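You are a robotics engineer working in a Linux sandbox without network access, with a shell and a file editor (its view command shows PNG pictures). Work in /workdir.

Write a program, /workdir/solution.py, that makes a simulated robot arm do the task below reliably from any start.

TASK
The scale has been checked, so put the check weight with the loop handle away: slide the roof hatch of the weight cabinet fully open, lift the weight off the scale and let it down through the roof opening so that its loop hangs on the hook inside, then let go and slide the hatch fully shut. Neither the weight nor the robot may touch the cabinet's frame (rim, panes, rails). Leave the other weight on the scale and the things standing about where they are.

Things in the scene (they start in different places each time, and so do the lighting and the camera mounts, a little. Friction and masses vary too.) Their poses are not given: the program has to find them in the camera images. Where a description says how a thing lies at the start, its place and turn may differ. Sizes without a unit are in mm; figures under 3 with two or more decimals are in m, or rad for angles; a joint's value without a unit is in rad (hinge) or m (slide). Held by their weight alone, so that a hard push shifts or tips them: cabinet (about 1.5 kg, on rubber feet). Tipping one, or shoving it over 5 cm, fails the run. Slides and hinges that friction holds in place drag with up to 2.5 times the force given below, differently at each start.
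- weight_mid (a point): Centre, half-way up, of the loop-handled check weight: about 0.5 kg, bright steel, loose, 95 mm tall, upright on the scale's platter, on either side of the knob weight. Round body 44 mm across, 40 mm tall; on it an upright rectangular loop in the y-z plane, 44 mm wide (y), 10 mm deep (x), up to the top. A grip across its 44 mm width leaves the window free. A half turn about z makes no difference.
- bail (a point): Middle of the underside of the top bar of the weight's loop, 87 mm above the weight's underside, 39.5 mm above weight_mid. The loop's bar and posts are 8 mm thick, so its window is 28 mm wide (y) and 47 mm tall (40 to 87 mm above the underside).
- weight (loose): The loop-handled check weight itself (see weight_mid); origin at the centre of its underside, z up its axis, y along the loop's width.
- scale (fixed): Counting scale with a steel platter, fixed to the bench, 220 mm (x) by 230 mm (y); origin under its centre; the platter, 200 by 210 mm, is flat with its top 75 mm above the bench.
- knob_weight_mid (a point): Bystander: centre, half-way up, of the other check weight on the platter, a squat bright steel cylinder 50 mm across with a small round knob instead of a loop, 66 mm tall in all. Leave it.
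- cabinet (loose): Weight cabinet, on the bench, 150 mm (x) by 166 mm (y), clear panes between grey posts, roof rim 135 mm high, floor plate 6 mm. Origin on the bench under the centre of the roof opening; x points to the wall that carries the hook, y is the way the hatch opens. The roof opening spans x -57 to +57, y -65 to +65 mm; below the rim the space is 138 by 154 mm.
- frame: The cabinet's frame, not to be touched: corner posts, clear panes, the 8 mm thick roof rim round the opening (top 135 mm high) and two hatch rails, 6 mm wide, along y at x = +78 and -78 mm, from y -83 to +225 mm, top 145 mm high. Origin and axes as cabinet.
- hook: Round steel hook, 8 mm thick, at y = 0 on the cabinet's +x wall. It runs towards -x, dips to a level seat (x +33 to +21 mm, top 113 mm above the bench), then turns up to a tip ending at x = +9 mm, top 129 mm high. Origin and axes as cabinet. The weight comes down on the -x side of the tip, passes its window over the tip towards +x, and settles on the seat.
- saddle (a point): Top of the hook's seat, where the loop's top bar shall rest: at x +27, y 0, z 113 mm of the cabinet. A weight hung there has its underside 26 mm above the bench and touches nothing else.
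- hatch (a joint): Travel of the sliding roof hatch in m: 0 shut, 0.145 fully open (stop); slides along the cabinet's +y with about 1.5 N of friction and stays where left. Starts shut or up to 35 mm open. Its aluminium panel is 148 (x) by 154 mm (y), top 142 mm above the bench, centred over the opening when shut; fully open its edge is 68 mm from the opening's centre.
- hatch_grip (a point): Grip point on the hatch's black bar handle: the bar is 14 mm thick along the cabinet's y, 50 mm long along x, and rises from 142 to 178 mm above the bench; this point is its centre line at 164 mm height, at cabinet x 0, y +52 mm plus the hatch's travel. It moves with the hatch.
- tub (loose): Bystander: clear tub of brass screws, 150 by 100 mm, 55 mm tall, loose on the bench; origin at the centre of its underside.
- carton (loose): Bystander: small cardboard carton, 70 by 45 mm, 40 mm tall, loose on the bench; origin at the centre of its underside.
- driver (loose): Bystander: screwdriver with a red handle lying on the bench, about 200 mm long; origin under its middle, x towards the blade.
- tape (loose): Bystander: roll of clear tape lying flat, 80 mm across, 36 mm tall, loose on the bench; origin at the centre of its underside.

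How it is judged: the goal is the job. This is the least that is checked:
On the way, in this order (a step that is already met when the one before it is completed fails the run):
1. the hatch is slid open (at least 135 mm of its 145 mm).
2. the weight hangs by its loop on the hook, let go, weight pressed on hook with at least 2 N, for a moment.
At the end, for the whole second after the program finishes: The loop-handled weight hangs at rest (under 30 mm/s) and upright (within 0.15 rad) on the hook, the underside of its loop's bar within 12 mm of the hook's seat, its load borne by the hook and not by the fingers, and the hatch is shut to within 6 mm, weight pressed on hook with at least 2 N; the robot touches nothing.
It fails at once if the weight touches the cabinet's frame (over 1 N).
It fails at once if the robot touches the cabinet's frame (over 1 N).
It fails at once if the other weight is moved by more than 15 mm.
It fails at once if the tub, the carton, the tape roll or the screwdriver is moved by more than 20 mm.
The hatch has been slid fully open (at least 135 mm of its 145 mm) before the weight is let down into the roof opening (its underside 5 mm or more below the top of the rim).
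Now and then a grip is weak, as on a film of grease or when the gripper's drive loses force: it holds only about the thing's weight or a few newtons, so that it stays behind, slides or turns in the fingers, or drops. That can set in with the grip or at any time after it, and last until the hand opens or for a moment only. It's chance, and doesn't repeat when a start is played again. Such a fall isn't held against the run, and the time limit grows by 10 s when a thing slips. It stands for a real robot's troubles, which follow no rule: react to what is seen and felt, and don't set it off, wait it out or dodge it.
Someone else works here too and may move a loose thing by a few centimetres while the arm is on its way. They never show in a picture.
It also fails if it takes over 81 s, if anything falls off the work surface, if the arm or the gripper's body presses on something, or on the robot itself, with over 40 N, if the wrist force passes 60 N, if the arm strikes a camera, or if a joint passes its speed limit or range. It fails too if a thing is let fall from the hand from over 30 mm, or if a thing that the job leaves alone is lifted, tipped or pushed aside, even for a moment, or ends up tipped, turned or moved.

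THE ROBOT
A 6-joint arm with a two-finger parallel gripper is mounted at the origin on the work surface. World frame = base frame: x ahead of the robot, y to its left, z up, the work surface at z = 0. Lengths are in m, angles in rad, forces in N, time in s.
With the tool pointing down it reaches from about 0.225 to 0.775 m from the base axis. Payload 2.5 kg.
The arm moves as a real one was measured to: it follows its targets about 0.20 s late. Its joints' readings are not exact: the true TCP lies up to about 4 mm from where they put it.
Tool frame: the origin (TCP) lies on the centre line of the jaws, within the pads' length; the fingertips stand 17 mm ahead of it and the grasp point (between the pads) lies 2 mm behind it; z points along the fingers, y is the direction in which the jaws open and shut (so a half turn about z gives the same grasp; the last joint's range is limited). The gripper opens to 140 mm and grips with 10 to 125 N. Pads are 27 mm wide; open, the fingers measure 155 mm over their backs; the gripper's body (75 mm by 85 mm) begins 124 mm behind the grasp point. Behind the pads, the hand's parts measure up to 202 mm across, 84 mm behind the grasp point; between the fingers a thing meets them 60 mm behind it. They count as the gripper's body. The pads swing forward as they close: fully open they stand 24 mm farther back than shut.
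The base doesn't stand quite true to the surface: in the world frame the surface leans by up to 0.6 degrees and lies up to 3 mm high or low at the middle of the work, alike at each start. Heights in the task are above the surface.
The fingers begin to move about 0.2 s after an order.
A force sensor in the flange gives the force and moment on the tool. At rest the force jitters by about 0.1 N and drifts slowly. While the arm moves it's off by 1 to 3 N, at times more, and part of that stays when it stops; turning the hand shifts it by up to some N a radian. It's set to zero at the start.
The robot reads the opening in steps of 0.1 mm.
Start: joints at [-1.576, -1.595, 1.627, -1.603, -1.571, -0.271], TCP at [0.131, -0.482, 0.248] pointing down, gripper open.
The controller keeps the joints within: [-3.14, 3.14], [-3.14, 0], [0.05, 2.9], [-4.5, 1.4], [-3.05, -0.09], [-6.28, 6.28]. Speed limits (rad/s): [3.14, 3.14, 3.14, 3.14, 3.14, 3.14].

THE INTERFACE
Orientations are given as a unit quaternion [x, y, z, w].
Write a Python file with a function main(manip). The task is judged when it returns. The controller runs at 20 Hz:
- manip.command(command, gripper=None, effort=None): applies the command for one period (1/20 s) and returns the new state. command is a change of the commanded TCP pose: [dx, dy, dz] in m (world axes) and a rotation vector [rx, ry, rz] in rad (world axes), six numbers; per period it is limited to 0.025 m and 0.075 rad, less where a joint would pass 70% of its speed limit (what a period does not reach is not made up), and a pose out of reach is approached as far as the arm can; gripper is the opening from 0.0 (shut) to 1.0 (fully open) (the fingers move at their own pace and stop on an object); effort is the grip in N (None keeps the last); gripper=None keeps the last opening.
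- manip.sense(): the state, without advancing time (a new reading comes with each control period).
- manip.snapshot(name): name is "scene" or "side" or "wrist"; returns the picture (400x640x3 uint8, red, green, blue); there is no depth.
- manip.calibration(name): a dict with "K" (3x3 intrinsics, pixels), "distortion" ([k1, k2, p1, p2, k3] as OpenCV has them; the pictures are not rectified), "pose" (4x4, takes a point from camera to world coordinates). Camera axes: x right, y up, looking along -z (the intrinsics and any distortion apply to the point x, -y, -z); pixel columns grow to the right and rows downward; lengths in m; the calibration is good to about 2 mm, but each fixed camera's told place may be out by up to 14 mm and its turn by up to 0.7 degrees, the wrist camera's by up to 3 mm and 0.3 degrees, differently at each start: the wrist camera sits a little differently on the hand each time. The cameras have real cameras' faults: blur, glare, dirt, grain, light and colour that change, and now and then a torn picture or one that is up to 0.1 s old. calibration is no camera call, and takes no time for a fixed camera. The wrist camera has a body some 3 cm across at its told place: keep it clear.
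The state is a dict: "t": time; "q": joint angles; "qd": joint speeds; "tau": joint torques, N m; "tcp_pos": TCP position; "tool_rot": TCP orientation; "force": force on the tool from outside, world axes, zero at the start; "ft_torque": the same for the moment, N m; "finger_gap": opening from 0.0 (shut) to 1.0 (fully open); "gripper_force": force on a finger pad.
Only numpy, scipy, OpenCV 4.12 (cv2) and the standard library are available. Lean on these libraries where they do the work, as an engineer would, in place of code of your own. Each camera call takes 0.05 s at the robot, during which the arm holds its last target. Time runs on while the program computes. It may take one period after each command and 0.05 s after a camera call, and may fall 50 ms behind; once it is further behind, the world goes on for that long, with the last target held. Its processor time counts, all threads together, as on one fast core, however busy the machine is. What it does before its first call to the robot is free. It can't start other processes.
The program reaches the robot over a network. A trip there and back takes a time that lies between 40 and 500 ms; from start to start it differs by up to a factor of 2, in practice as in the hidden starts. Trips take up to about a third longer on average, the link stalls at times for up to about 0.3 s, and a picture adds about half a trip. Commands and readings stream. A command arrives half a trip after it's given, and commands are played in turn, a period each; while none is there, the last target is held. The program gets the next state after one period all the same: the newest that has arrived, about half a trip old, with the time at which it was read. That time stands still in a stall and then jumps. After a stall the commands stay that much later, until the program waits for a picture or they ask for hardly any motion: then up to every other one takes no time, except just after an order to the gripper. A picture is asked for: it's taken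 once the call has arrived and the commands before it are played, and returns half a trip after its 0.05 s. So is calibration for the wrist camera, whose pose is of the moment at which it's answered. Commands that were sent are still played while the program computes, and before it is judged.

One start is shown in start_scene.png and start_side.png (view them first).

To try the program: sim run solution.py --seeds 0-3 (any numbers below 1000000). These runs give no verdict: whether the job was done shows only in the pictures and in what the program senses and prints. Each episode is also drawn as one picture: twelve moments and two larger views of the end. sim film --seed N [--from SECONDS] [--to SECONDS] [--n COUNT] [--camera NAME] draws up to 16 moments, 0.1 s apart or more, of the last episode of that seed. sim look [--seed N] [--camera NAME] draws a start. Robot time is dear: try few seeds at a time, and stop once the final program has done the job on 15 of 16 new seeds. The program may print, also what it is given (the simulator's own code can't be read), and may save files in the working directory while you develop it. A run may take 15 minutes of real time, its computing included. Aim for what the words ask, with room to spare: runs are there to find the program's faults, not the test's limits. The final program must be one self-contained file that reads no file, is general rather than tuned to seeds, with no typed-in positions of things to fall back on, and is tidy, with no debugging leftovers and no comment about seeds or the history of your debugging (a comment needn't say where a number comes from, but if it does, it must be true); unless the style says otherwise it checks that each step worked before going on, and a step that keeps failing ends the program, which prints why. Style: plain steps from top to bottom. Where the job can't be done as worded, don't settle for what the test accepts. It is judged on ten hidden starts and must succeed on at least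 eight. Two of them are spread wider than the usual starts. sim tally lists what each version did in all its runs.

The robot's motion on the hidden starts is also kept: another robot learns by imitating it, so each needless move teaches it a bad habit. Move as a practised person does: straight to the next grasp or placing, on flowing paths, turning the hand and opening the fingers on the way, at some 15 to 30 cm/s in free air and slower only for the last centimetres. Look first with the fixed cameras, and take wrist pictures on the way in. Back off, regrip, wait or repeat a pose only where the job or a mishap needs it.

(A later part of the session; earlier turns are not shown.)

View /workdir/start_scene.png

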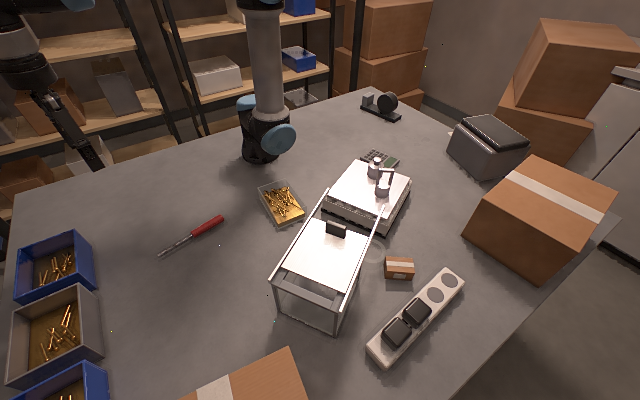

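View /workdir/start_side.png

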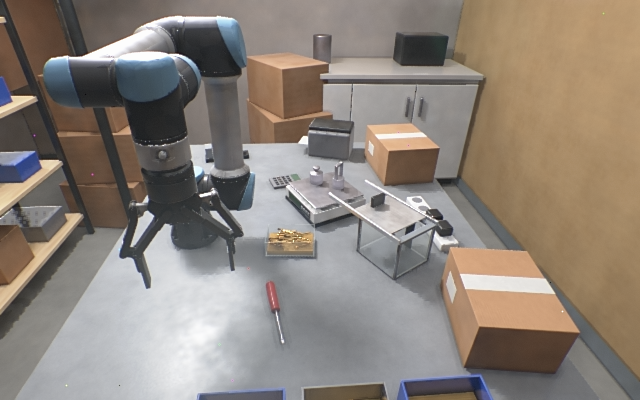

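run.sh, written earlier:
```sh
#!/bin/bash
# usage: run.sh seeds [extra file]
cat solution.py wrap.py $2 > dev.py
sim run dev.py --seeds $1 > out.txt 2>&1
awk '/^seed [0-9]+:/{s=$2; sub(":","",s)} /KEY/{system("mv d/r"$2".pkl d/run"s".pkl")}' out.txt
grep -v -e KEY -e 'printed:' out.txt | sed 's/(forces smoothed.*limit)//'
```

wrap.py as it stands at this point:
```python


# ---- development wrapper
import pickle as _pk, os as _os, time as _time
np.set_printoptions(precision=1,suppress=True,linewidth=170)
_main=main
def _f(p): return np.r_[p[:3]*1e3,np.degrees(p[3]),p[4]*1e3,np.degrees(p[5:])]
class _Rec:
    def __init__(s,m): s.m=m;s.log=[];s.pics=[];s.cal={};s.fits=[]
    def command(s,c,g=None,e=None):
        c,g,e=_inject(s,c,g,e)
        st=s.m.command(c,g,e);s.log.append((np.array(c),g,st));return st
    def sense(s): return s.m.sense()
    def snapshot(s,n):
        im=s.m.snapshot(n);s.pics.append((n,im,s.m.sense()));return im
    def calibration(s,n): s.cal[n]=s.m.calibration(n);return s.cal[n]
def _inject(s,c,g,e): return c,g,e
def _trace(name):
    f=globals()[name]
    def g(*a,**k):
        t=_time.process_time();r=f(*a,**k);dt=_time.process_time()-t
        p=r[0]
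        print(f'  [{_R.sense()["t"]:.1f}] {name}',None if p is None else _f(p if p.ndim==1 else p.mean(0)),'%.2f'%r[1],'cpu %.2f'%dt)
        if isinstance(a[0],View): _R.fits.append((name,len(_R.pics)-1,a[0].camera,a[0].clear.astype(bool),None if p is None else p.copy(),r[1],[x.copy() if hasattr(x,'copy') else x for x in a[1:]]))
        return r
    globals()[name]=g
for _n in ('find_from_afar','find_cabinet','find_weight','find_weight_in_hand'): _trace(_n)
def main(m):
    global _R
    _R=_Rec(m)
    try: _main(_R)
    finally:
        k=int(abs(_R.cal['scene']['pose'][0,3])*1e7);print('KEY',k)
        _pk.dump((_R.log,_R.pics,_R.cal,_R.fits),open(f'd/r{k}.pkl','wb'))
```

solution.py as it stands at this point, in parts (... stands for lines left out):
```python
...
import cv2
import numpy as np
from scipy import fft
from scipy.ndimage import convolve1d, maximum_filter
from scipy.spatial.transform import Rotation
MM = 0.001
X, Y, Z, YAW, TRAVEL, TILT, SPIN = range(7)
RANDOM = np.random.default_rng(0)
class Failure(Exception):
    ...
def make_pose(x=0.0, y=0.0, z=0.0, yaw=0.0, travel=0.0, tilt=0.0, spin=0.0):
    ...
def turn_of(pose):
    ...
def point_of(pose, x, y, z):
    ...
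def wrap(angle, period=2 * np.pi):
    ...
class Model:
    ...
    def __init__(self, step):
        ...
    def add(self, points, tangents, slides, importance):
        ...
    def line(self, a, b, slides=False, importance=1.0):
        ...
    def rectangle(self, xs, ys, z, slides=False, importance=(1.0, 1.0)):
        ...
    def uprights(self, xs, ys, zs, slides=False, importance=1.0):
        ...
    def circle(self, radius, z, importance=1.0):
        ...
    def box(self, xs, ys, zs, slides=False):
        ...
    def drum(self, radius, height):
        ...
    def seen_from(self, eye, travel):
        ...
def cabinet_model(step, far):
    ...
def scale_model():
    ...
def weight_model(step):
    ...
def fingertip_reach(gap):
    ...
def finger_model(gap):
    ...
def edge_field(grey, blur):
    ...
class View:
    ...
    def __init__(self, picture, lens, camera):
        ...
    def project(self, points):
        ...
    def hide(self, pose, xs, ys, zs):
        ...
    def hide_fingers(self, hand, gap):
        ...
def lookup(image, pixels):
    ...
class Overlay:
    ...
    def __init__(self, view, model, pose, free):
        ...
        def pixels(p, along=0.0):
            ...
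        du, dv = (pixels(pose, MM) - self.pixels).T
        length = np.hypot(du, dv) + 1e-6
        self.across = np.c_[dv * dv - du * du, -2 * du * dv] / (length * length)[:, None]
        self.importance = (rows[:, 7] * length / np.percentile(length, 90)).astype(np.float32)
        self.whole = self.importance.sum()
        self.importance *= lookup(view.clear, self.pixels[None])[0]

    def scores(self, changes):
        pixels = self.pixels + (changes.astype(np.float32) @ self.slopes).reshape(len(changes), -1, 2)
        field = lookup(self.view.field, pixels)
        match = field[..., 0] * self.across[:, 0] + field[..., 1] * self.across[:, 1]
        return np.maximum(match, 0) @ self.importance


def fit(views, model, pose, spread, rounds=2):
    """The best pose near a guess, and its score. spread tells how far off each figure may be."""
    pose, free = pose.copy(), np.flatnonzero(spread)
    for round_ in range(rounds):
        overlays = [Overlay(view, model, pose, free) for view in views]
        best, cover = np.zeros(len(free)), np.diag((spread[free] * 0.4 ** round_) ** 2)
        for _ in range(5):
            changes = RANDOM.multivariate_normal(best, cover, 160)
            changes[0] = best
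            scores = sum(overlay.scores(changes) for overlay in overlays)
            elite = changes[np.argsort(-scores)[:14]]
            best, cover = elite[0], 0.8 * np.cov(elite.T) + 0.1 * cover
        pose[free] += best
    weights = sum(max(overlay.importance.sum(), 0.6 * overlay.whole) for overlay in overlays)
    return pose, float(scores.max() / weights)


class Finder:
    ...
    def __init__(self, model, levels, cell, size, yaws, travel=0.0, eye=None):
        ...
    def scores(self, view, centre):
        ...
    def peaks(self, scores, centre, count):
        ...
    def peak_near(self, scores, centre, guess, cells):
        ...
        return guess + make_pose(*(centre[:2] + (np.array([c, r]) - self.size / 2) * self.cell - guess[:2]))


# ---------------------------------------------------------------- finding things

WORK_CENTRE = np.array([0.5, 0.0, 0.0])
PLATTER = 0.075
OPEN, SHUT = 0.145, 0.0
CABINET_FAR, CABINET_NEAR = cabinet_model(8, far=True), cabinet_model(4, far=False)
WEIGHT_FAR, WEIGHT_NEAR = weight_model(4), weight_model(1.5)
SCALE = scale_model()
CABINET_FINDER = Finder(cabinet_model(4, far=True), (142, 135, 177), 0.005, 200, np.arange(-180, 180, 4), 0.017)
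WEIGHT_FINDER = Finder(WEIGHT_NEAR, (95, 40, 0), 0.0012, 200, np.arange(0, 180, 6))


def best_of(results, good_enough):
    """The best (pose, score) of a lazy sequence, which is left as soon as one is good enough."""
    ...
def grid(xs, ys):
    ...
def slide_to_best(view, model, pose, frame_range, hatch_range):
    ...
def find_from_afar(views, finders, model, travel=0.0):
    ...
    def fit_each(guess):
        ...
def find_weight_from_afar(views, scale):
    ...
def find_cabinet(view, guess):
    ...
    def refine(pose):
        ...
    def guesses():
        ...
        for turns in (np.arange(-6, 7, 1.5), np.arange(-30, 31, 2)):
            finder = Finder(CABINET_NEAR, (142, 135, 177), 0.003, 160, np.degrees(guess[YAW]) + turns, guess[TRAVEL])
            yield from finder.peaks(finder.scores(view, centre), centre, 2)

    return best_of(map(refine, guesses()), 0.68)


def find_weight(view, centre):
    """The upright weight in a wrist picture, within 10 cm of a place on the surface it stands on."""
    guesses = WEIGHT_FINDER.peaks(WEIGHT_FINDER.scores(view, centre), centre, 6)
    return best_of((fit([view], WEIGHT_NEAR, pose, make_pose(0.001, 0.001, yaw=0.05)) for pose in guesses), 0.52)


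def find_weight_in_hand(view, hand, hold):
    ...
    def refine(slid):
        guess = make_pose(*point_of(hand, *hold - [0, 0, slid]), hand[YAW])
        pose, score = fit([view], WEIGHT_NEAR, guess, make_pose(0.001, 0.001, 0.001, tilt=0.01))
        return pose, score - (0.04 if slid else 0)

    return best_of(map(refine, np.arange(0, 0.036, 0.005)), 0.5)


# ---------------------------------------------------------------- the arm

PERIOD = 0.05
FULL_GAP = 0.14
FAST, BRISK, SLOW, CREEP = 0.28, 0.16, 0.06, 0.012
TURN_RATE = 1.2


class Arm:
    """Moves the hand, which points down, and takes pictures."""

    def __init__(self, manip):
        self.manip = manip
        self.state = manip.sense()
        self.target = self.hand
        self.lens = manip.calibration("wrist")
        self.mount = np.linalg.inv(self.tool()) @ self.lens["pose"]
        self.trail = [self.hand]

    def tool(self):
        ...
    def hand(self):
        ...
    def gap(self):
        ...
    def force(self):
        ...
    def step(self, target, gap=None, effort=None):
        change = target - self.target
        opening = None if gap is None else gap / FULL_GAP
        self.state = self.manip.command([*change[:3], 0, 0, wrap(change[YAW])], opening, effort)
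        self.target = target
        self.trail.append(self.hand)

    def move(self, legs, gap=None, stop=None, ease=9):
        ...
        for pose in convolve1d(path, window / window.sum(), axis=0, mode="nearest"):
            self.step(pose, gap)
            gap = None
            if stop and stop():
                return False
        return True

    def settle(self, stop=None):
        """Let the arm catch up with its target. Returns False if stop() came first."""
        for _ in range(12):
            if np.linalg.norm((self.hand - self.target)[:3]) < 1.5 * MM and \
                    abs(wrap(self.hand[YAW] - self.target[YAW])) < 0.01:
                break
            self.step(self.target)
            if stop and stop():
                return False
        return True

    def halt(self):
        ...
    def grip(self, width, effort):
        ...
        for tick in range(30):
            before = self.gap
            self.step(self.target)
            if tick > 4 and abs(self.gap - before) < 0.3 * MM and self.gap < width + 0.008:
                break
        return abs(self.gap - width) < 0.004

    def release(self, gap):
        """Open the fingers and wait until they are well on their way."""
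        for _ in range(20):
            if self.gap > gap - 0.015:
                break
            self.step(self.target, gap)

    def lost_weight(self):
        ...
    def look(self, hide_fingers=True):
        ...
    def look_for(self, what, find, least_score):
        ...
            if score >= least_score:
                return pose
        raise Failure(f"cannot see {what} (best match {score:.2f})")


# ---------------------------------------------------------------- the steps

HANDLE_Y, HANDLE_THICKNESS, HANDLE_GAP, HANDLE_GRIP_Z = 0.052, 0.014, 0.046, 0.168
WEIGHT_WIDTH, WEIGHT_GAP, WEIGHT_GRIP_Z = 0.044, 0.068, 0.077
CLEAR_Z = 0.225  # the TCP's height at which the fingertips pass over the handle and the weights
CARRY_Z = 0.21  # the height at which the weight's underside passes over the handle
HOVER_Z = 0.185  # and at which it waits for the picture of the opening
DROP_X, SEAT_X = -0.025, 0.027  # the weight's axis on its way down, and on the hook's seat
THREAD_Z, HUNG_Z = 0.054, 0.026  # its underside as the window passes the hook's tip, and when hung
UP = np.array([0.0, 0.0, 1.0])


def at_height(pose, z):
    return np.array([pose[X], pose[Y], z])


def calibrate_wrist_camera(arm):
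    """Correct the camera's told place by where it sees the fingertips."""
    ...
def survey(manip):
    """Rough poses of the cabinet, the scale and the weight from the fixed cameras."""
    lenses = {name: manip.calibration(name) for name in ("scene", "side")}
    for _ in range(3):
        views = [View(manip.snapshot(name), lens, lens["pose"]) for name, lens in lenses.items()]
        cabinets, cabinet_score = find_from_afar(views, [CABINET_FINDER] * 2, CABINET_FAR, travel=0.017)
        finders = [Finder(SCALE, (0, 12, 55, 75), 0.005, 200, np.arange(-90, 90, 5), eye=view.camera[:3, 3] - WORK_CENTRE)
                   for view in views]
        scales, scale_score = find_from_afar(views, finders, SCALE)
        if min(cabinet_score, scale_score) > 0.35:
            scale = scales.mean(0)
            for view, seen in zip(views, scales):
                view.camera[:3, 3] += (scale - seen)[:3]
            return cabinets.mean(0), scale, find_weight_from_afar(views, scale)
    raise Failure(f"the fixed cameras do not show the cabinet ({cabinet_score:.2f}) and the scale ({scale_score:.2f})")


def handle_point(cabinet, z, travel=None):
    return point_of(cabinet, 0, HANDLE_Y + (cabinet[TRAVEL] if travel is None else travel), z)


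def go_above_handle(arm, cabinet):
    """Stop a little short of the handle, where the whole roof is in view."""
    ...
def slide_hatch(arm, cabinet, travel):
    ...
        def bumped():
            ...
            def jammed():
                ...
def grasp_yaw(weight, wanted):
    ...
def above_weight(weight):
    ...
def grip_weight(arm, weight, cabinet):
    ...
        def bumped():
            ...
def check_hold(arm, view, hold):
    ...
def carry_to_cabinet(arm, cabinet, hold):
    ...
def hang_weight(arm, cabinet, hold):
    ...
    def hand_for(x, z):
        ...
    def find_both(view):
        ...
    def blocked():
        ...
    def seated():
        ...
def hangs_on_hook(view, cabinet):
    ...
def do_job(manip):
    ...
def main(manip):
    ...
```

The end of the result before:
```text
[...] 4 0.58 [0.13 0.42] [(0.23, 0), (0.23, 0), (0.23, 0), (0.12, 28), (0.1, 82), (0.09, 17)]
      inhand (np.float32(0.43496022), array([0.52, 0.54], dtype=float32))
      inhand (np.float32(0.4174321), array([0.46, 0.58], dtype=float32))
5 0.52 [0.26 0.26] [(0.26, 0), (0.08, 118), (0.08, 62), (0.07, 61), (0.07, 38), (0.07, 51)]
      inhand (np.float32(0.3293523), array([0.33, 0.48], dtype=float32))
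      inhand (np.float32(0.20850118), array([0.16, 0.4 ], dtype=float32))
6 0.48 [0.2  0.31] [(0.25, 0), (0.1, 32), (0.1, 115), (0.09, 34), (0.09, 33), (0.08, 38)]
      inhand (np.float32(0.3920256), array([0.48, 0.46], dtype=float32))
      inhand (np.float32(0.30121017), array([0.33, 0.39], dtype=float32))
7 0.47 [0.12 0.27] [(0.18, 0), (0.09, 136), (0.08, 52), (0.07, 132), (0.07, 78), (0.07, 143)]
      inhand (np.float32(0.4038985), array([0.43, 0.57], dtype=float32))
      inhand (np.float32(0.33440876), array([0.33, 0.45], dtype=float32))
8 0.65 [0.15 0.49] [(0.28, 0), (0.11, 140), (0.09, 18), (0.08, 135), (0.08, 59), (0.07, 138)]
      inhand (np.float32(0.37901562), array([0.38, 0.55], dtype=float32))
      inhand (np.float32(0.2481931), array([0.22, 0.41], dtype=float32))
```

```bash
cd /workdir; python3 - <<'E'
s=open('solution.py').read()
def rep(a,b):
    global s
    assert a in s,a
    s=s.replace(a,b)
rep("0.6 * overlay.whole","0.45 * overlay.whole")
rep('''    def scores(self, changes):
        pixels = self.pixels + (changes.astype(np.float32) @ self.slopes).reshape(len(changes), -1, 2)
        field = lookup(self.view.field, pixels)
        match =''','''    def field(self, changes):
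        moves = (changes.astype(np.float32) @ self.slopes).reshape(len(changes), -1, 2)
        return lookup(self.view.field, self.pixels + moves)

    def scores(self, changes):
        field = self.field(changes)
        match =''')
a=s.index('def find_weight(view');b=s.index('# ---------------------------------------------------------------- the arm')
s=s[:a]+'''def weight_likeness(view, pose):
    """How well both the round body and the loop stand out at a pose, over what is seen just beside it."""
    overlay = Overlay(view, WEIGHT_NEAR, pose, [X, Y])
    beside = np.linspace(0.0015, 0.006, 24) * np.exp(2.4j * np.arange(24))
    field = overlay.field(np.vstack([[0, 0], np.c_[beside.real, beside.imag]]))
    match = np.maximum(2 * (field * overlay.across).sum(2) - np.linalg.norm(field, axis=2), 0)
    gain = (match[0] - match[1:].mean(0)) * overlay.importance
    body = overlay.rows[:, Z] < 0.0401
    parts = [max(gain[part].sum(), 0) / (overlay.importance[part].sum() + 1e-6) for part in (body, ~body)]
    return float(np.sqrt(np.prod(parts)) * min(1, overlay.importance.sum() / overlay.whole / 0.7))


def fit_weight(view, guess, spread):
    pose, _ = fit([view], WEIGHT_NEAR, guess, spread)
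    return pose, weight_likeness(view, pose)


def find_weight(view, guess):
    """The upright weight in a wrist picture, within 12 cm of a guess and at its height."""
    def refine(start):
        pose, score = fit_weight(view, start, make_pose(0.001, 0.001, yaw=0.05))
        return pose, score - 0.4 * max(np.linalg.norm((pose - guess)[:2]) - 0.05, 0)

    def guesses():
        yield guess
        yield from WEIGHT_FINDER.peaks(WEIGHT_FINDER.scores(view, guess[:3]), guess[:3], 10)

    return best_of(map(refine, guesses()), 0.2)


def find_weight_in_hand(view, hand, hold):
    """The weight between the pads, where it may have slid down."""
    def refine(slid):
        guess = make_pose(*point_of(hand, *hold - [0, 0, slid]), hand[YAW])
        return fit_weight(view, guess, make_pose(0.0003, 0.0003, 0.002, tilt=0.02 if slid else 0.002))

    return best_of(map(refine, np.arange(0, 0.036, 0.004)), 0.27)


def find_weight_on_hook(view, cabinet):
    guesses = (make_pose(*point_of(cabinet, SEAT_X, y, HUNG_Z), cabinet[YAW] + turn)
               for turn in (0, -0.2, 0.2) for y in (0, -0.005, 0.005))
    return best_of((fit_weight(view, pose, make_pose(0.002, 0.002, yaw=0.07)) for pose in guesses), 0.2)


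'''+s[b:]
rep("OPEN, SHUT = 0.145, 0.0\n","""OPEN, SHUT = 0.145, 0.0
SEAT_X, HUNG_Z = 0.028, 0.026  # where the hung weight's underside is, in the cabinet
CABINET_SEEN, WEIGHT_SEEN = 0.55, 0.14  # the least match that is believed
""")
rep("(1, 7, 7)","(1, 7, 7)")
a=s.index('    def settle(');b=s.index('    def halt')
s=s[:a]+'''    def settle(self, stop=None, within=1.5 * MM):
        """Let the arm catch up with its target. Returns False if stop() came first."""
        for _ in range(14):
            miss = self.hand - self.target
            if np.linalg.norm(miss[:3]) < within and abs(wrap(miss[YAW])) < 0.01:
                return True
            self.step(self.target)
            if stop and stop():
                return False
        if np.linalg.norm(self.state["qd"]) < 0.02 and np.linalg.norm(miss[:3]) > 2 * within:
            self.target = self.hand  # the controller cut a command short, as at the edge of the reach
        return True

'''+s[b:]
a=s.index('    def release(');b=s.index('    def look(')
s=s[:a]+'''    def release(self, width):
        """Open the fingers and wait until they are clear of a thing of that width."""
        for _ in range(20):
            if self.gap > width + 0.01:
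                return
            self.step(self.target, OPEN_GAP)
        raise Failure("the fingers do not open")

    def lost_weight(self):
        return self.gap < WEIGHT_WIDTH - 0.006

'''+s[b:]
rep("FULL_GAP = 0.14\n","FULL_GAP, OPEN_GAP = 0.14, 0.072\nHANDLE_THICKNESS, WEIGHT_WIDTH = 0.014, 0.044\n")
a=s.index('HANDLE_Y, HANDLE');b=s.index('def at_height')
s=s[:a]+'''HANDLE_Y, HANDLE_GRIP_Z = 0.052, 0.167
WEIGHT_GRIP_Z = 0.077  # the TCP above the weight's underside
CLEAR_Z = 0.22  # the TCP's height at which the fingertips pass over the handle and the weights
CARRY_Z, HOVER_Z = 0.21, 0.185  # the weight's underside as it passes over the handle, and above the opening
DROP_X, THREAD_Z = -0.025, 0.054  # where it comes down beside the hook, and where its window passes the tip
UP = np.array([0.0, 0.0, 1.0])


'''+s[b:]
a=s.index('def handle_point');b=s.index('def main')
s=s[:a]+'''def travel_to(arm, point, yaw, gap=OPEN_GAP):
    """Rise clear of whatever is between the fingers, go to a point and come to rest."""
    legs = [(point, yaw, FAST)]
    if arm.hand[Z] < CLEAR_Z - 0.025:
        legs.insert(0, (at_height(arm.target, CLEAR_Z), arm.target[YAW], FAST))
    arm.move(legs, gap)
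    arm.settle()


def reach_around(arm, pose, look, grasp_of, height, room):
    """Bring the open fingers round a thing, following it if it has been moved. Returns its pose.

    height is how far above the grasp the fingertips clear the thing, room its play between them.
    """
    rest = arm.force

    def bumped():
        return arm.force[Z] - rest[Z] > 6

    for _ in range(4):
        point, yaw = grasp_of(pose)
        sideways = abs((point - arm.target[:3]) @ turn_of(arm.target)[:, Y])
        legs = [(point, yaw, 0.11)]
        if sideways > room or abs(wrap(yaw - arm.target[YAW])) > 0.25 or arm.target[Z] > point[Z] + height:
            legs.insert(0, (point + height * UP, yaw, BRISK))
            if arm.target[Z] < point[Z] + height - 0.01:
                legs.insert(0, (at_height(arm.target, point[Z] + height), arm.target[YAW], BRISK))
        if not (arm.move(legs, stop=bumped, ease=7) and arm.settle(bumped, within=3 * MM)):
            print("The fingers met something on their way down.")
            arm.halt()
            arm.move([(at_height(arm.target, point[Z] + height + 0.01), yaw, BRISK)], ease=5)
            arm.settle()
        seen = look(pose)
        point, yaw = grasp_of(seen)
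        miss = point - arm.target[:3]
        if np.linalg.norm(miss[:2]) < 0.004 and abs(miss[Z]) < 0.01 and abs(wrap(yaw - arm.target[YAW])) < 0.08:
            return pose
        pose = seen
    raise Failure("cannot get the fingers into place")


def look_at_cabinet(arm, guess):
    return arm.look_for("the cabinet", lambda view: find_cabinet(view, guess), CABINET_SEEN)


def look_at_weight(arm, guess):
    return arm.look_for("the weight", lambda view: find_weight(view, guess), WEIGHT_SEEN)


def handle_point(cabinet, travel):
    return point_of(cabinet, 0, HANDLE_Y + travel, HANDLE_GRIP_Z)


def go_above_handle(arm, cabinet):
    """Stop just above the handle; with the hatch open, a little short of it so that the hook is in view."""
    travel_to(arm, handle_point(cabinet, min(cabinet[TRAVEL], OPEN - 0.024)) + 0.04 * UP, cabinet[YAW])


def slide_hatch(arm, cabinet, travel):
    """From above the handle: grip it, slide the hatch to one of its stops and let go. Returns the cabinet's pose."""
    way = 1 if travel == OPEN else -1

    def jammed():
        return way * (rest - arm.force) @ turn_of(cabinet)[:, Y] > 10

    for _ in range(4):
        cabinet = reach_around(arm, cabinet, lambda guess: look_at_cabinet(arm, guess),
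                               lambda pose: (handle_point(pose, pose[TRAVEL]), pose[YAW]), height=0.04, room=0.024)
        rest = arm.force
        if arm.grip(HANDLE_THICKNESS, 15):
            # The fingers give a little, so the hand goes a millimetre past the stop.
            legs = [(handle_point(cabinet, travel - way * 0.004), cabinet[YAW], BRISK),
                    (handle_point(cabinet, travel + way * MM), cabinet[YAW], 0.03)]
            if not (arm.move(legs, stop=jammed) and arm.settle(jammed, within=MM)):
                arm.halt()
            cabinet[TRAVEL] = np.clip((arm.hand - cabinet)[:3] @ turn_of(cabinet)[:, Y] - HANDLE_Y, SHUT, OPEN)
        arm.step(arm.target, OPEN_GAP)
        cabinet = look_at_cabinet(arm, cabinet)
        arm.release(HANDLE_THICKNESS)
        print(f"The hatch stands at {cabinet[TRAVEL] / MM:.1f} mm.")
        if abs(cabinet[TRAVEL] - travel) < 0.004:
            return cabinet
    raise Failure("the hatch does not go to its stop")


def clear_of_cabinet(cabinet, hand, gap):
    """Whether the open fingers can come straight down to a pose without meeting the cabinet's roof."""
    outline = [(0.0135, gap / 2 + 0.0075, -0.017), (0.016, gap / 2 + 0.02, 0.04), (0.02, gap / 2 + 0.033, 0.06)]
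    points = np.array([point_of(hand, x, y, z) for half_x, half_y, z in outline
                       for x in (-half_x, 0, half_x) for y in np.linspace(-half_y, half_y, 15)])
    points = (points - cabinet[:3]) @ turn_of(cabinet)
    for (low, high), slides in CABINET_NEAR.boxes:
        shifted = points - [0, cabinet[TRAVEL] * slides, 0]
        if ((shifted[:, :2] > low[:2] - 0.002).all(1) & (shifted < high + 0.002).all(1)).any():
            return False
    return True


def grip_weight(arm, weight, cabinet):
    """Go to the weight and grip it across its loop."""
    def grasp_of(pose):
        return point_of(pose, 0, 0, WEIGHT_GRIP_Z), yaw + wrap(pose[YAW] - yaw, np.pi)

    for _ in range(3):
        yaw = cabinet[YAW] + wrap(weight[YAW] - cabinet[YAW], np.pi)
        grasp = make_pose(*point_of(weight, 0, 0, WEIGHT_GRIP_Z), yaw)
        gap = next((gap for gap in (OPEN_GAP, 0.062, 0.054) if clear_of_cabinet(cabinet, grasp, gap)), None)
        if gap is None:
            raise Failure("the weight stands too close to the cabinet's frame to be gripped")
        # From a little behind it, the fingers do not hide the weight.
        travel_to(arm, at_height(point_of(grasp, -0.012, 0, 0), max(grasp[Z] + 0.065, CLEAR_Z - 0.008)), yaw, gap)
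        weight = reach_around(arm, look_at_weight(arm, weight), lambda guess: look_at_weight(arm, guess),
                              grasp_of, height=0.048, room=(gap - WEIGHT_WIDTH) / 2 - 0.005)
        if arm.grip(WEIGHT_WIDTH, 25):
            return
        print(f"The fingers closed to {arm.gap / MM:.1f} mm, which is not the loop's width.")
        arm.step(arm.target, gap)
        arm.release(gap - 0.012)
    raise Failure("cannot grip the weight")


def carry_to_cabinet(arm, cabinet):
    """Lift the weight clear and bring it above the roof opening. Returns False if it is lost."""
    start, top = arm.target, cabinet[Z] + CARRY_Z + WEIGHT_GRIP_Z
    hover = point_of(cabinet, DROP_X, 0, HOVER_Z + WEIGHT_GRIP_Z)
    lifted = at_height(start, max(top - 0.03, start[Z] + 0.03))
    ahead, turn = (hover - lifted) * [1, 1, 0], wrap(cabinet[YAW] - start[YAW])
    legs = [(start[:3] + 0.01 * UP, start[YAW], 0.08)]
    if np.linalg.norm(ahead) < 0.07:  # it fell inside the cabinet: come out beside the hook
        legs += [(at_height(hover, start[Z] + 0.015), cabinet[YAW], SLOW), (hover, cabinet[YAW], BRISK)]
    else:
        share = min(0.06 / np.linalg.norm(ahead), 0.4)
        legs += [(lifted, start[YAW], FAST),
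                 (at_height(lifted + share * ahead, top), start[YAW] + share * turn, FAST),
                 (at_height(hover - share * ahead, top), cabinet[YAW] - share * turn, FAST),
                 (hover, cabinet[YAW], BRISK)]
    return arm.move(legs, stop=arm.lost_weight) and arm.settle(arm.lost_weight)


def check_hold(arm, view, hold):
    """The weight's place in the hand, brought up to date if the picture shows that it has slid."""
    weight, score = find_weight_in_hand(view, arm.hand, hold)
    if score < WEIGHT_SEEN:
        return hold
    view.hide(weight, (-0.022, 0.022), (-0.024, 0.024), (0, 0.04))
    view.hide(weight, (-0.007, 0.007), (-0.024, 0.024), (0.04, 0.095))
    seen = (point_of(weight, 0, 0, 0.06) - 0.06 * UP - arm.hand[:3]) @ turn_of(arm.hand)
    print("DBG inhand", seen / MM)
    if hold[Z] - seen[Z] < 0.004:
        return hold
    print(f"The weight has slid {(hold - seen)[Z] / MM:.0f} mm in the fingers.")
    return seen


def hang_weight(arm, cabinet):
    """From above the opening: let the weight down and seat it on the hook, unless it is lost first."""
    hold = np.array([0, 0, -WEIGHT_GRIP_Z])

    def hand_for(x, z):
        return point_of(cabinet, x - hold[X], 0, z - hold[Z])

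    def find_both(view):
        nonlocal hold
        hold = check_hold(arm, view, hold)
        return find_cabinet(view, cabinet)

    def blocked():
        push = arm.force - rest
        return arm.lost_weight() or push[Z] > 7 or np.hypot(push[X], push[Y]) > 6

    def seated():
        return arm.lost_weight() or arm.force[Z] - rest[Z] > 3.5

    def let_down():
        return arm.move([(hand_for(DROP_X, HOVER_Z - 0.02), yaw, BRISK), (hand_for(DROP_X, THREAD_Z + 0.015), yaw, BRISK),
                         (hand_for(DROP_X, THREAD_Z), yaw, SLOW)], stop=blocked, ease=7)

    def thread():
        return arm.move([(hand_for(DROP_X, THREAD_Z), yaw, SLOW), (hand_for(SEAT_X, THREAD_Z), yaw, 0.08),
                         (hand_for(SEAT_X, HUNG_Z + 0.005), yaw, SLOW)], stop=blocked, ease=5)

    def seat():
        return not arm.move([(hand_for(SEAT_X, HUNG_Z - 0.01), yaw, CREEP)], stop=seated, ease=1)

    for _ in range(3):
        cabinet = arm.look_for("the cabinet", find_both, CABINET_SEEN)
        if cabinet[TRAVEL] < OPEN - 0.008:
            raise Failure("the hatch is no longer fully open")
        yaw, rest = cabinet[YAW], arm.force
        threaded = False
        if let_down():
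            hold = check_hold(arm, arm.look(), hold)
            threaded = thread() and seat()
            print("DBG seat", (arm.hand[Z] - hand_for(SEAT_X, HUNG_Z)[Z]) / MM)
        arm.halt()
        x, _, z = (arm.target - cabinet)[:3] @ turn_of(cabinet) + hold
        if threaded or arm.lost_weight():
            return cabinet
        print("The weight does not go onto the hook: backing out.")
        z = max(z, THREAD_Z)
        legs = [(hand_for(x, z), yaw, SLOW), (hand_for(DROP_X, z), yaw, SLOW), (hand_for(DROP_X, HOVER_Z), yaw, BRISK)]
        if not (arm.move(legs, stop=arm.lost_weight, ease=5) and arm.settle(arm.lost_weight)):
            return cabinet
    raise Failure("the weight does not go onto the hook")


def find_dropped_weight(arm, cabinet, place):
    """Look down on where the weight fell. It may stand on the bench, the scale or the hatch, or hang."""
    for aside in (-0.02, -0.07, 0.04):
        lookout = make_pose(place[X], place[Y], max(arm.target[Z], CLEAR_Z + 0.03), arm.target[YAW])
        travel_to(arm, point_of(lookout, aside, 0, 0), lookout[YAW])
        view = arm.look()
        guesses = (make_pose(*at_height(place, cabinet[Z] + level)) for level in (0.003, HUNG_Z, PLATTER, 0.142))
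        weight, score = best_of((find_weight(view, guess) for guess in guesses), 1)
        if score > WEIGHT_SEEN + 0.02:
            return weight
    raise Failure("the weight fell and is not to be seen standing upright")


def check_hung(arm, cabinet):
    """From above the handle: the cabinet's pose, and whether the weight is seen hanging on the hook."""
    for _ in range(3):
        view = arm.look()
        seen, score = find_cabinet(view, cabinet)
        if score > CABINET_SEEN:
            cabinet = seen
            if find_weight_on_hook(view, cabinet)[1] > WEIGHT_SEEN:
                return cabinet, True
    return cabinet, False


def do_job(manip):
    arm = Arm(manip)
    calibrate_wrist_camera(arm)
    cabinet, weight = survey(manip)

    go_above_handle(arm, cabinet)
    cabinet = slide_hatch(arm, look_at_cabinet(arm, cabinet), OPEN)

    weight[Z] = cabinet[Z] + PLATTER
    for _ in range(4):
        grip_weight(arm, weight, cabinet)
        if carry_to_cabinet(arm, cabinet):
            cabinet = hang_weight(arm, cabinet)
        if arm.lost_weight():
            print("The weight slipped out of the fingers.")
            place = arm.hand
            arm.step(arm.target, OPEN_GAP)
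            arm.release(WEIGHT_WIDTH)
        else:
            arm.release(WEIGHT_WIDTH)
            go_above_handle(arm, cabinet)
            cabinet, hung = check_hung(arm, cabinet)
            if hung:
                break
            print("The weight is not seen on the hook.")
            place = cabinet
        weight = find_dropped_weight(arm, cabinet, place)
        if np.linalg.norm(weight[:3] - point_of(cabinet, SEAT_X, 0, HUNG_Z)) < 0.012:
            go_above_handle(arm, cabinet)
            cabinet = look_at_cabinet(arm, cabinet)
            break
    else:
        raise Failure("the weight keeps slipping")

    slide_hatch(arm, cabinet, SHUT)
    arm.move([(at_height(arm.target, CLEAR_Z), arm.target[YAW], BRISK)])
    arm.settle()


'''+s[b:]
rep("return cabinets.mean(0), scale, find","return cabinets.mean(0), find")
rep("Rough poses of the cabinet, the scale and the weight","Rough poses of the cabinet and the weight")
rep("        self.trail = [self.hand]\n","");rep("        self.trail.append(self.hand)\n","")
open('solution.py','w').write(s)
E
sed -i "s/'find_weight_in_hand'): /'find_weight_in_hand','find_weight_on_hook'): /" wrap.py
./run.sh 8-13 | cut -c1-150 | grep -v -e afar -e drawn
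```

```text
seed 8: ran (27.82 s, 0.71 s of it while the program computed)
  peaks : {'wrist_N': 26.51, 'joint_speed': 0.53}; upsets: ['cabinet was moved 16 mm at 4.6 s']
    DBG fingers [-0.1  0.1  1. ] 0.8366866707801819
      [4.0] find_cabinet [ 498.7 -162.7   -3.5   -9.4   21.4    0.     0. ] 0.81 cpu 0.11
      [5.1] find_cabinet [ 507.8 -149.3   -3.9   -9.4   21.1    0.     0. ] 0.73 cpu 0.17
      [5.8] find_cabinet [ 508.3 -148.8   -3.3   -9.5   21.2    0.     0. ] 0.70 cpu 0.06
      [8.2] find_cabinet [ 508.2 -147.7   -1.8   -9.4  143.5    0.     0. ] 0.79 cpu 0.08
    The hatch stands at 143.5 mm.
      [10.6] find_weight [502.5 364.1  73.2  96.7   0.    0.    0. ] 0.27 cpu 0.08
      [11.8] find_weight [502.4 364.   73.2  96.7   0.    0.    0. ] 0.30 cpu 0.02
      [15.5] find_weight_in_hand [ 482.6 -142.8  181.2   -9.5    0.     0.     0. ] 0.45 cpu 0.02
    DBG inhand [ -0.8   0.3 -78.7]
      [15.5] find_cabinet [ 507.3 -150.2   -3.    -9.4  143.9    0.     0. ] 0.79 cpu 0.05
      [16.9] find_weight_in_hand [ 481.2 -145.2   50.4   -9.4    0.     0.4    0. ] 0.30 cpu 0.02
    DBG inhand [ -0.9   0.5 -79.5]
    DBG seat -1.0819420905324728
      [21.6] find_cabinet [ 507.9 -148.8   -2.5   -9.5  143.6    0.     0. ] 0.78 cpu 0.10
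      [21.6] find_weight_on_hook [ 535.4 -156.1   23.5   -9.3    0.     0.     0. ] 0.35 cpu 0.04
      [22.8] find_cabinet [ 508.1 -148.5   -2.9   -9.5  143.4    0.     0. ] 0.72 cpu 0.10
      [25.3] find_cabinet [ 507.5 -149.5   -2.9   -9.4    0.4    0.     0. ] 0.80 cpu 0.06
    The hatch stands at 0.4 mm.
    Done: the weight hangs on the hook and the hatch is shut.
seed 9: ran (28.06 s, 0.6 s of it while the program computed)
  peaks : {'wrist_N': 8.07, 'joint_speed': 0.28}; upsets: ['cabinet was moved 22 mm at 4.5 s']
    DBG fingers [ 0.6 -2.2  0.8] 0.8457880020141602
      [3.9] find_cabinet [ 621.8 -243.1   -3.2  -21.7   25.     0.     0. ] 0.78 cpu 0.13
      [5.0] find_cabinet [ 602.2 -253.5   -3.1  -21.8   24.5    0.     0. ] 0.72 cpu 0.14
      [5.8] find_cabinet [ 601.2 -254.4   -3.5  -21.8   25.2    0.     0. ] 0.73 cpu 0.09
      [8.2] find_cabinet [ 603.1 -252.7   -2.6  -21.6  144.1    0.     0. ] 0.72 cpu 0.07
    The hatch stands at 144.1 mm.
      [10.8] find_weight [510.6 261.   72.4 122.7   0.    0.    0. ] 0.32 cpu 0.13
      [12.1] find_weight [510.5 261.3  72.4 122.7   0.    0.    0. ] 0.38 cpu 0.04
      [15.8] find_weight_in_hand [ 579.6 -242.4  179.1  -21.7    0.    -0.5    0. ] 0.50 cpu 0.02
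    DBG inhand [ -0.8   0.6 -79.9]
      [15.8] find_cabinet [ 601.9 -255.2   -3.   -21.6  144.6    0.     0. ] 0.78 cpu 0.05
      [17.2] find_weight_in_hand [ 578.2 -245.5   52.7  -21.6    0.     0.2    0. ] 0.42 cpu 0.03
    DBG inhand [ -0.1   0.3 -76.9]
    DBG seat -1.6868174083547183
      [21.6] find_cabinet [ 602.9 -253.4   -2.8  -21.6  144.     0.     0. ] 0.80 cpu 0.06
      [21.6] find_weight_on_hook [ 629.1 -266.5   23.2  -21.5    0.     0.     0. ] 0.23 cpu 0.02
      [22.7] find_cabinet [ 603.1 -253.4   -3.   -21.6  143.8    0.     0. ] 0.72 cpu 0.10
      [25.6] find_cabinet [ 601.8 -254.3   -3.4  -21.8    1.     0.     0. ] 0.80 cpu 0.07
    The hatch stands at 1.0 mm.
    Done: the weight hangs on the hook and the hatch is shut.
seed 10: ran (26.12 s, 0.48 s of it while the program computed)
  peaks : {'wrist_N': 8.88, 'joint_speed': 0.49}
    DBG fingers [-1.   1.2 -1.3] 0.8565961718559265
      [3.8] find_cabinet [ 578.3 -304.5   -3.4  -29.2   25.9    0.     0. ] 0.77 cpu 0.11
      [4.9] find_cabinet [ 577.6 -305.    -6.7  -29.3   26.5    0.     0. ] 0.76 cpu 0.10
      [7.1] find_cabinet [ 579.2 -303.8   -3.4  -29.2  144.2    0.     0. ] 0.76 cpu 0.11
    The hatch stands at 144.2 mm.
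      [9.4] find_weight [508.5  74.6  71.6  77.3   0.    0.    0. ] 0.22 cpu 0.08
      [10.7] find_weight [507.7  74.9  71.6  75.4   0.    0.    0. ] 0.41 cpu 0.03
      [13.9] find_weight_in_hand [ 556.7 -290.8  181.8  -29.2    0.     0.2    0. ] 0.47 cpu 0.03
    DBG inhand [ -0.4   0.  -76.3]
      [13.9] find_cabinet [ 577.5 -304.7   -3.2  -29.   144.8    0.     0. ] 0.81 cpu 0.11
      [15.3] find_weight_in_hand [ 555.2 -292.6   57.5  -29.     0.     0.8    0. ] 0.29 cpu 0.02
    DBG inhand [  0.8  -0.3 -72.1]
    DBG seat -2.195205467686534
      [19.6] find_cabinet [ 579.2 -303.4   -3.4  -29.1  143.9    0.     0. ] 0.80 cpu 0.07
      [19.6] find_weight_on_hook [ 603.7 -317.9   22.6  -29.5    0.     0.     0. ] 0.35 cpu 0.03
      [20.8] find_cabinet [ 579.2 -304.3   -4.   -29.1  143.8    0.     0. ] 0.73 cpu 0.08
      [23.6] find_cabinet [ 577.8 -305.1   -4.6  -29.2    1.7    0.     0. ] 0.82 cpu 0.06
    The hatch stands at 1.7 mm.
    Done: the weight hangs on the hook and the hatch is shut.
seed 11: ran (26.26 s, 0.63 s of it while the program computed)
  peaks : {'wrist_N': 12.78, 'joint_speed': 0.2}
    DBG fingers [-1.7 -2.  -1.2] 0.934707760810852
      [3.1] find_cabinet [ 428.4 -326.3   -4.1   -3.4   17.8    0.     0. ] 0.72 cpu 0.05
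      [4.1] find_cabinet [ 427.9 -326.7   -5.6   -3.5   18.3    0.     0. ] 0.69 cpu 0.07
      [6.4] find_cabinet [ 428.2 -324.8   -3.1   -3.5  144.     0.     0. ] 0.76 cpu 0.11
    The hatch stands at 144.0 mm.
      [8.9] find_weight [551.1 225.4  71.9  49.1   0.    0.    0. ] 0.28 cpu 0.12
      [10.1] find_weight [551.  224.8  71.9  49.1   0.    0.    0. ] 0.37 cpu 0.02
      [14.0] find_weight_in_hand [ 403.5 -322.8  182.5   -3.5    0.    -0.2    0. ] 0.51 cpu 0.03
    DBG inhand [  0.2  -0.1 -76.1]
      [14.0] find_cabinet [ 427.2 -327.    -4.    -3.5  144.7    0.     0. ] 0.74 cpu 0.07
      [15.4] find_weight_in_hand [ 402.4 -324.9   54.    -3.5    0.     0.2    0. ] 0.47 cpu 0.02
    DBG inhand [  0.5   0.2 -74.8]
    DBG seat -2.6073651186438727
      [19.8] find_cabinet [ 428.3 -325.8   -3.6   -3.4  144.     0.     0. ] 0.75 cpu 0.11
      [19.8] find_weight_on_hook [ 455.9 -329.7   22.4   -3.4    0.     0.     0. ] 0.23 cpu 0.02
      [20.9] find_cabinet [ 428.3 -325.8   -5.8   -3.5  144.     0.     0. ] 0.70 cpu 0.07
      [23.8] find_cabinet [ 428.  -326.3   -4.3   -3.5    0.3    0.     0. ] 0.76 cpu 0.08
    The hatch stands at 0.3 mm.
    Done: the weight hangs on the hook and the hatch is shut.
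seed 12: ran (26.49 s, 0.5 s of it while the program computed)
  peaks : {'wrist_N': 13.66, 'joint_speed': 0.41}
    DBG fingers [ 1.2 -0.5  2. ] 0.8604415059089661
      [3.4] find_cabinet [ 458.9 -188.    -3.1   22.8   32.5    0.     0. ] 0.76 cpu 0.10
      [4.4] find_cabinet [ 458.6 -188.7   -4.1   22.7   32.8    0.     0. ] 0.71 cpu 0.10
      [6.7] find_cabinet [ 458.5 -187.8   -2.7   22.8  144.9    0.     0. ] 0.79 cpu 0.08
    The hatch stands at 144.9 mm.
      [9.2] find_weight [588.3 305.4  72.3 -22.6   0.    0.    0. ] 0.32 cpu 0.02
      [10.4] find_weight [587.7 305.4  72.3 -23.4   0.    0.    0. ] 0.32 cpu 0.03
      [14.3] find_weight_in_hand [ 436.  -196.9  187.6   22.8    0.     0.5    0. ] 0.40 cpu 0.03
    DBG inhand [  1.1  -0.1 -71.4]
      [14.3] find_cabinet [ 457.7 -188.4   -2.3   22.8  144.5    0.     0. ] 0.82 cpu 0.10
      [15.8] find_weight_in_hand [ 435.4 -197.7   59.3   22.8    0.     0.3    0. ] 0.27 cpu 0.20
    DBG inhand [  1.2  -0.2 -71.2]
    DBG seat -3.0421590610147793
      [20.3] find_cabinet [ 458.4 -187.5   -3.1   22.8  144.4    0.     0. ] 0.79 cpu 0.06
      [20.3] find_weight_on_hook [ 484.4 -177.5   22.9   22.5    0.     0.     0. ] 0.42 cpu 0.01
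      [21.4] find_cabinet [ 458.6 -187.7   -3.8   22.7  144.4    0.     0. ] 0.69 cpu 0.11
      [24.0] find_cabinet [ 458.7 -188.4   -3.3   22.8    0.8    0.     0. ] 0.80 cpu 0.10
    The hatch stands at 0.8 mm.
    Done: the weight hangs on the hook and the hatch is shut.
seed 13: ran (26.19 s, 0.57 s of it while the program computed)
  peaks : {'wrist_N': 11.37, 'joint_speed': 0.36}; upsets: ['cabinet was moved 32 mm at 2.1 s']
    DBG fingers [ 0.7 -2.7  2.2] 0.7658135890960693
      [3.3] find_cabinet [ 432.3 -291.4   -5.2    0.9    4.5    0.     0. ] 0.82 cpu 0.22
      [4.5] find_cabinet [ 431.8 -291.    -6.1    0.8    4.5    0.     0. ] 0.77 cpu 0.08
      [7.0] find_cabinet [ 432.  -290.3   -4.5    0.9  144.9    0.     0. ] 0.70 cpu 0.10
    The hatch stands at 144.9 mm.
      [9.2] find_weight [564.6 184.8  70.5 149.5   0.    0.    0. ] 0.27 cpu 0.22
      [10.4] find_weight [564.4 184.6  70.5 149.4   0.    0.    0. ] 0.37 cpu 0.04
      [14.1] find_weight_in_hand [ 408.  -290.3  184.5    0.9    0.     0.2    0. ] 0.41 cpu 0.04
    DBG inhand [  1.2  -0.1 -72.6]
      [14.1] find_cabinet [ 431.5 -291.2   -5.4    0.9  144.6    0.     0. ] 0.85 cpu 0.11
      [15.5] find_weight_in_hand [ 408.  -291.2   56.9    0.9    0.     0.1    0. ] 0.34 cpu 0.03
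    DBG inhand [  1.8   0.1 -70.6]
    DBG seat -2.172834582025343
      [19.8] find_cabinet [ 432.4 -290.1   -4.6    0.9  143.5    0.     0. ] 0.81 cpu 0.08
      [19.8] find_weight_on_hook [ 460.9 -291.    21.4    1.     0.     0.     0. ] 0.35 cpu 0.03
      [20.8] find_cabinet [ 432.6 -289.8   -5.     1.   143.5    0.     0. ] 0.74 cpu 0.08
      [23.7] find_cabinet [ 432.  -291.    -4.7    0.8    1.1    0.     0. ] 0.82 cpu 0.10
    The hatch stands at 1.1 mm.
    Done: the weight hangs on the hook and the hatch is shut.
6 run
```

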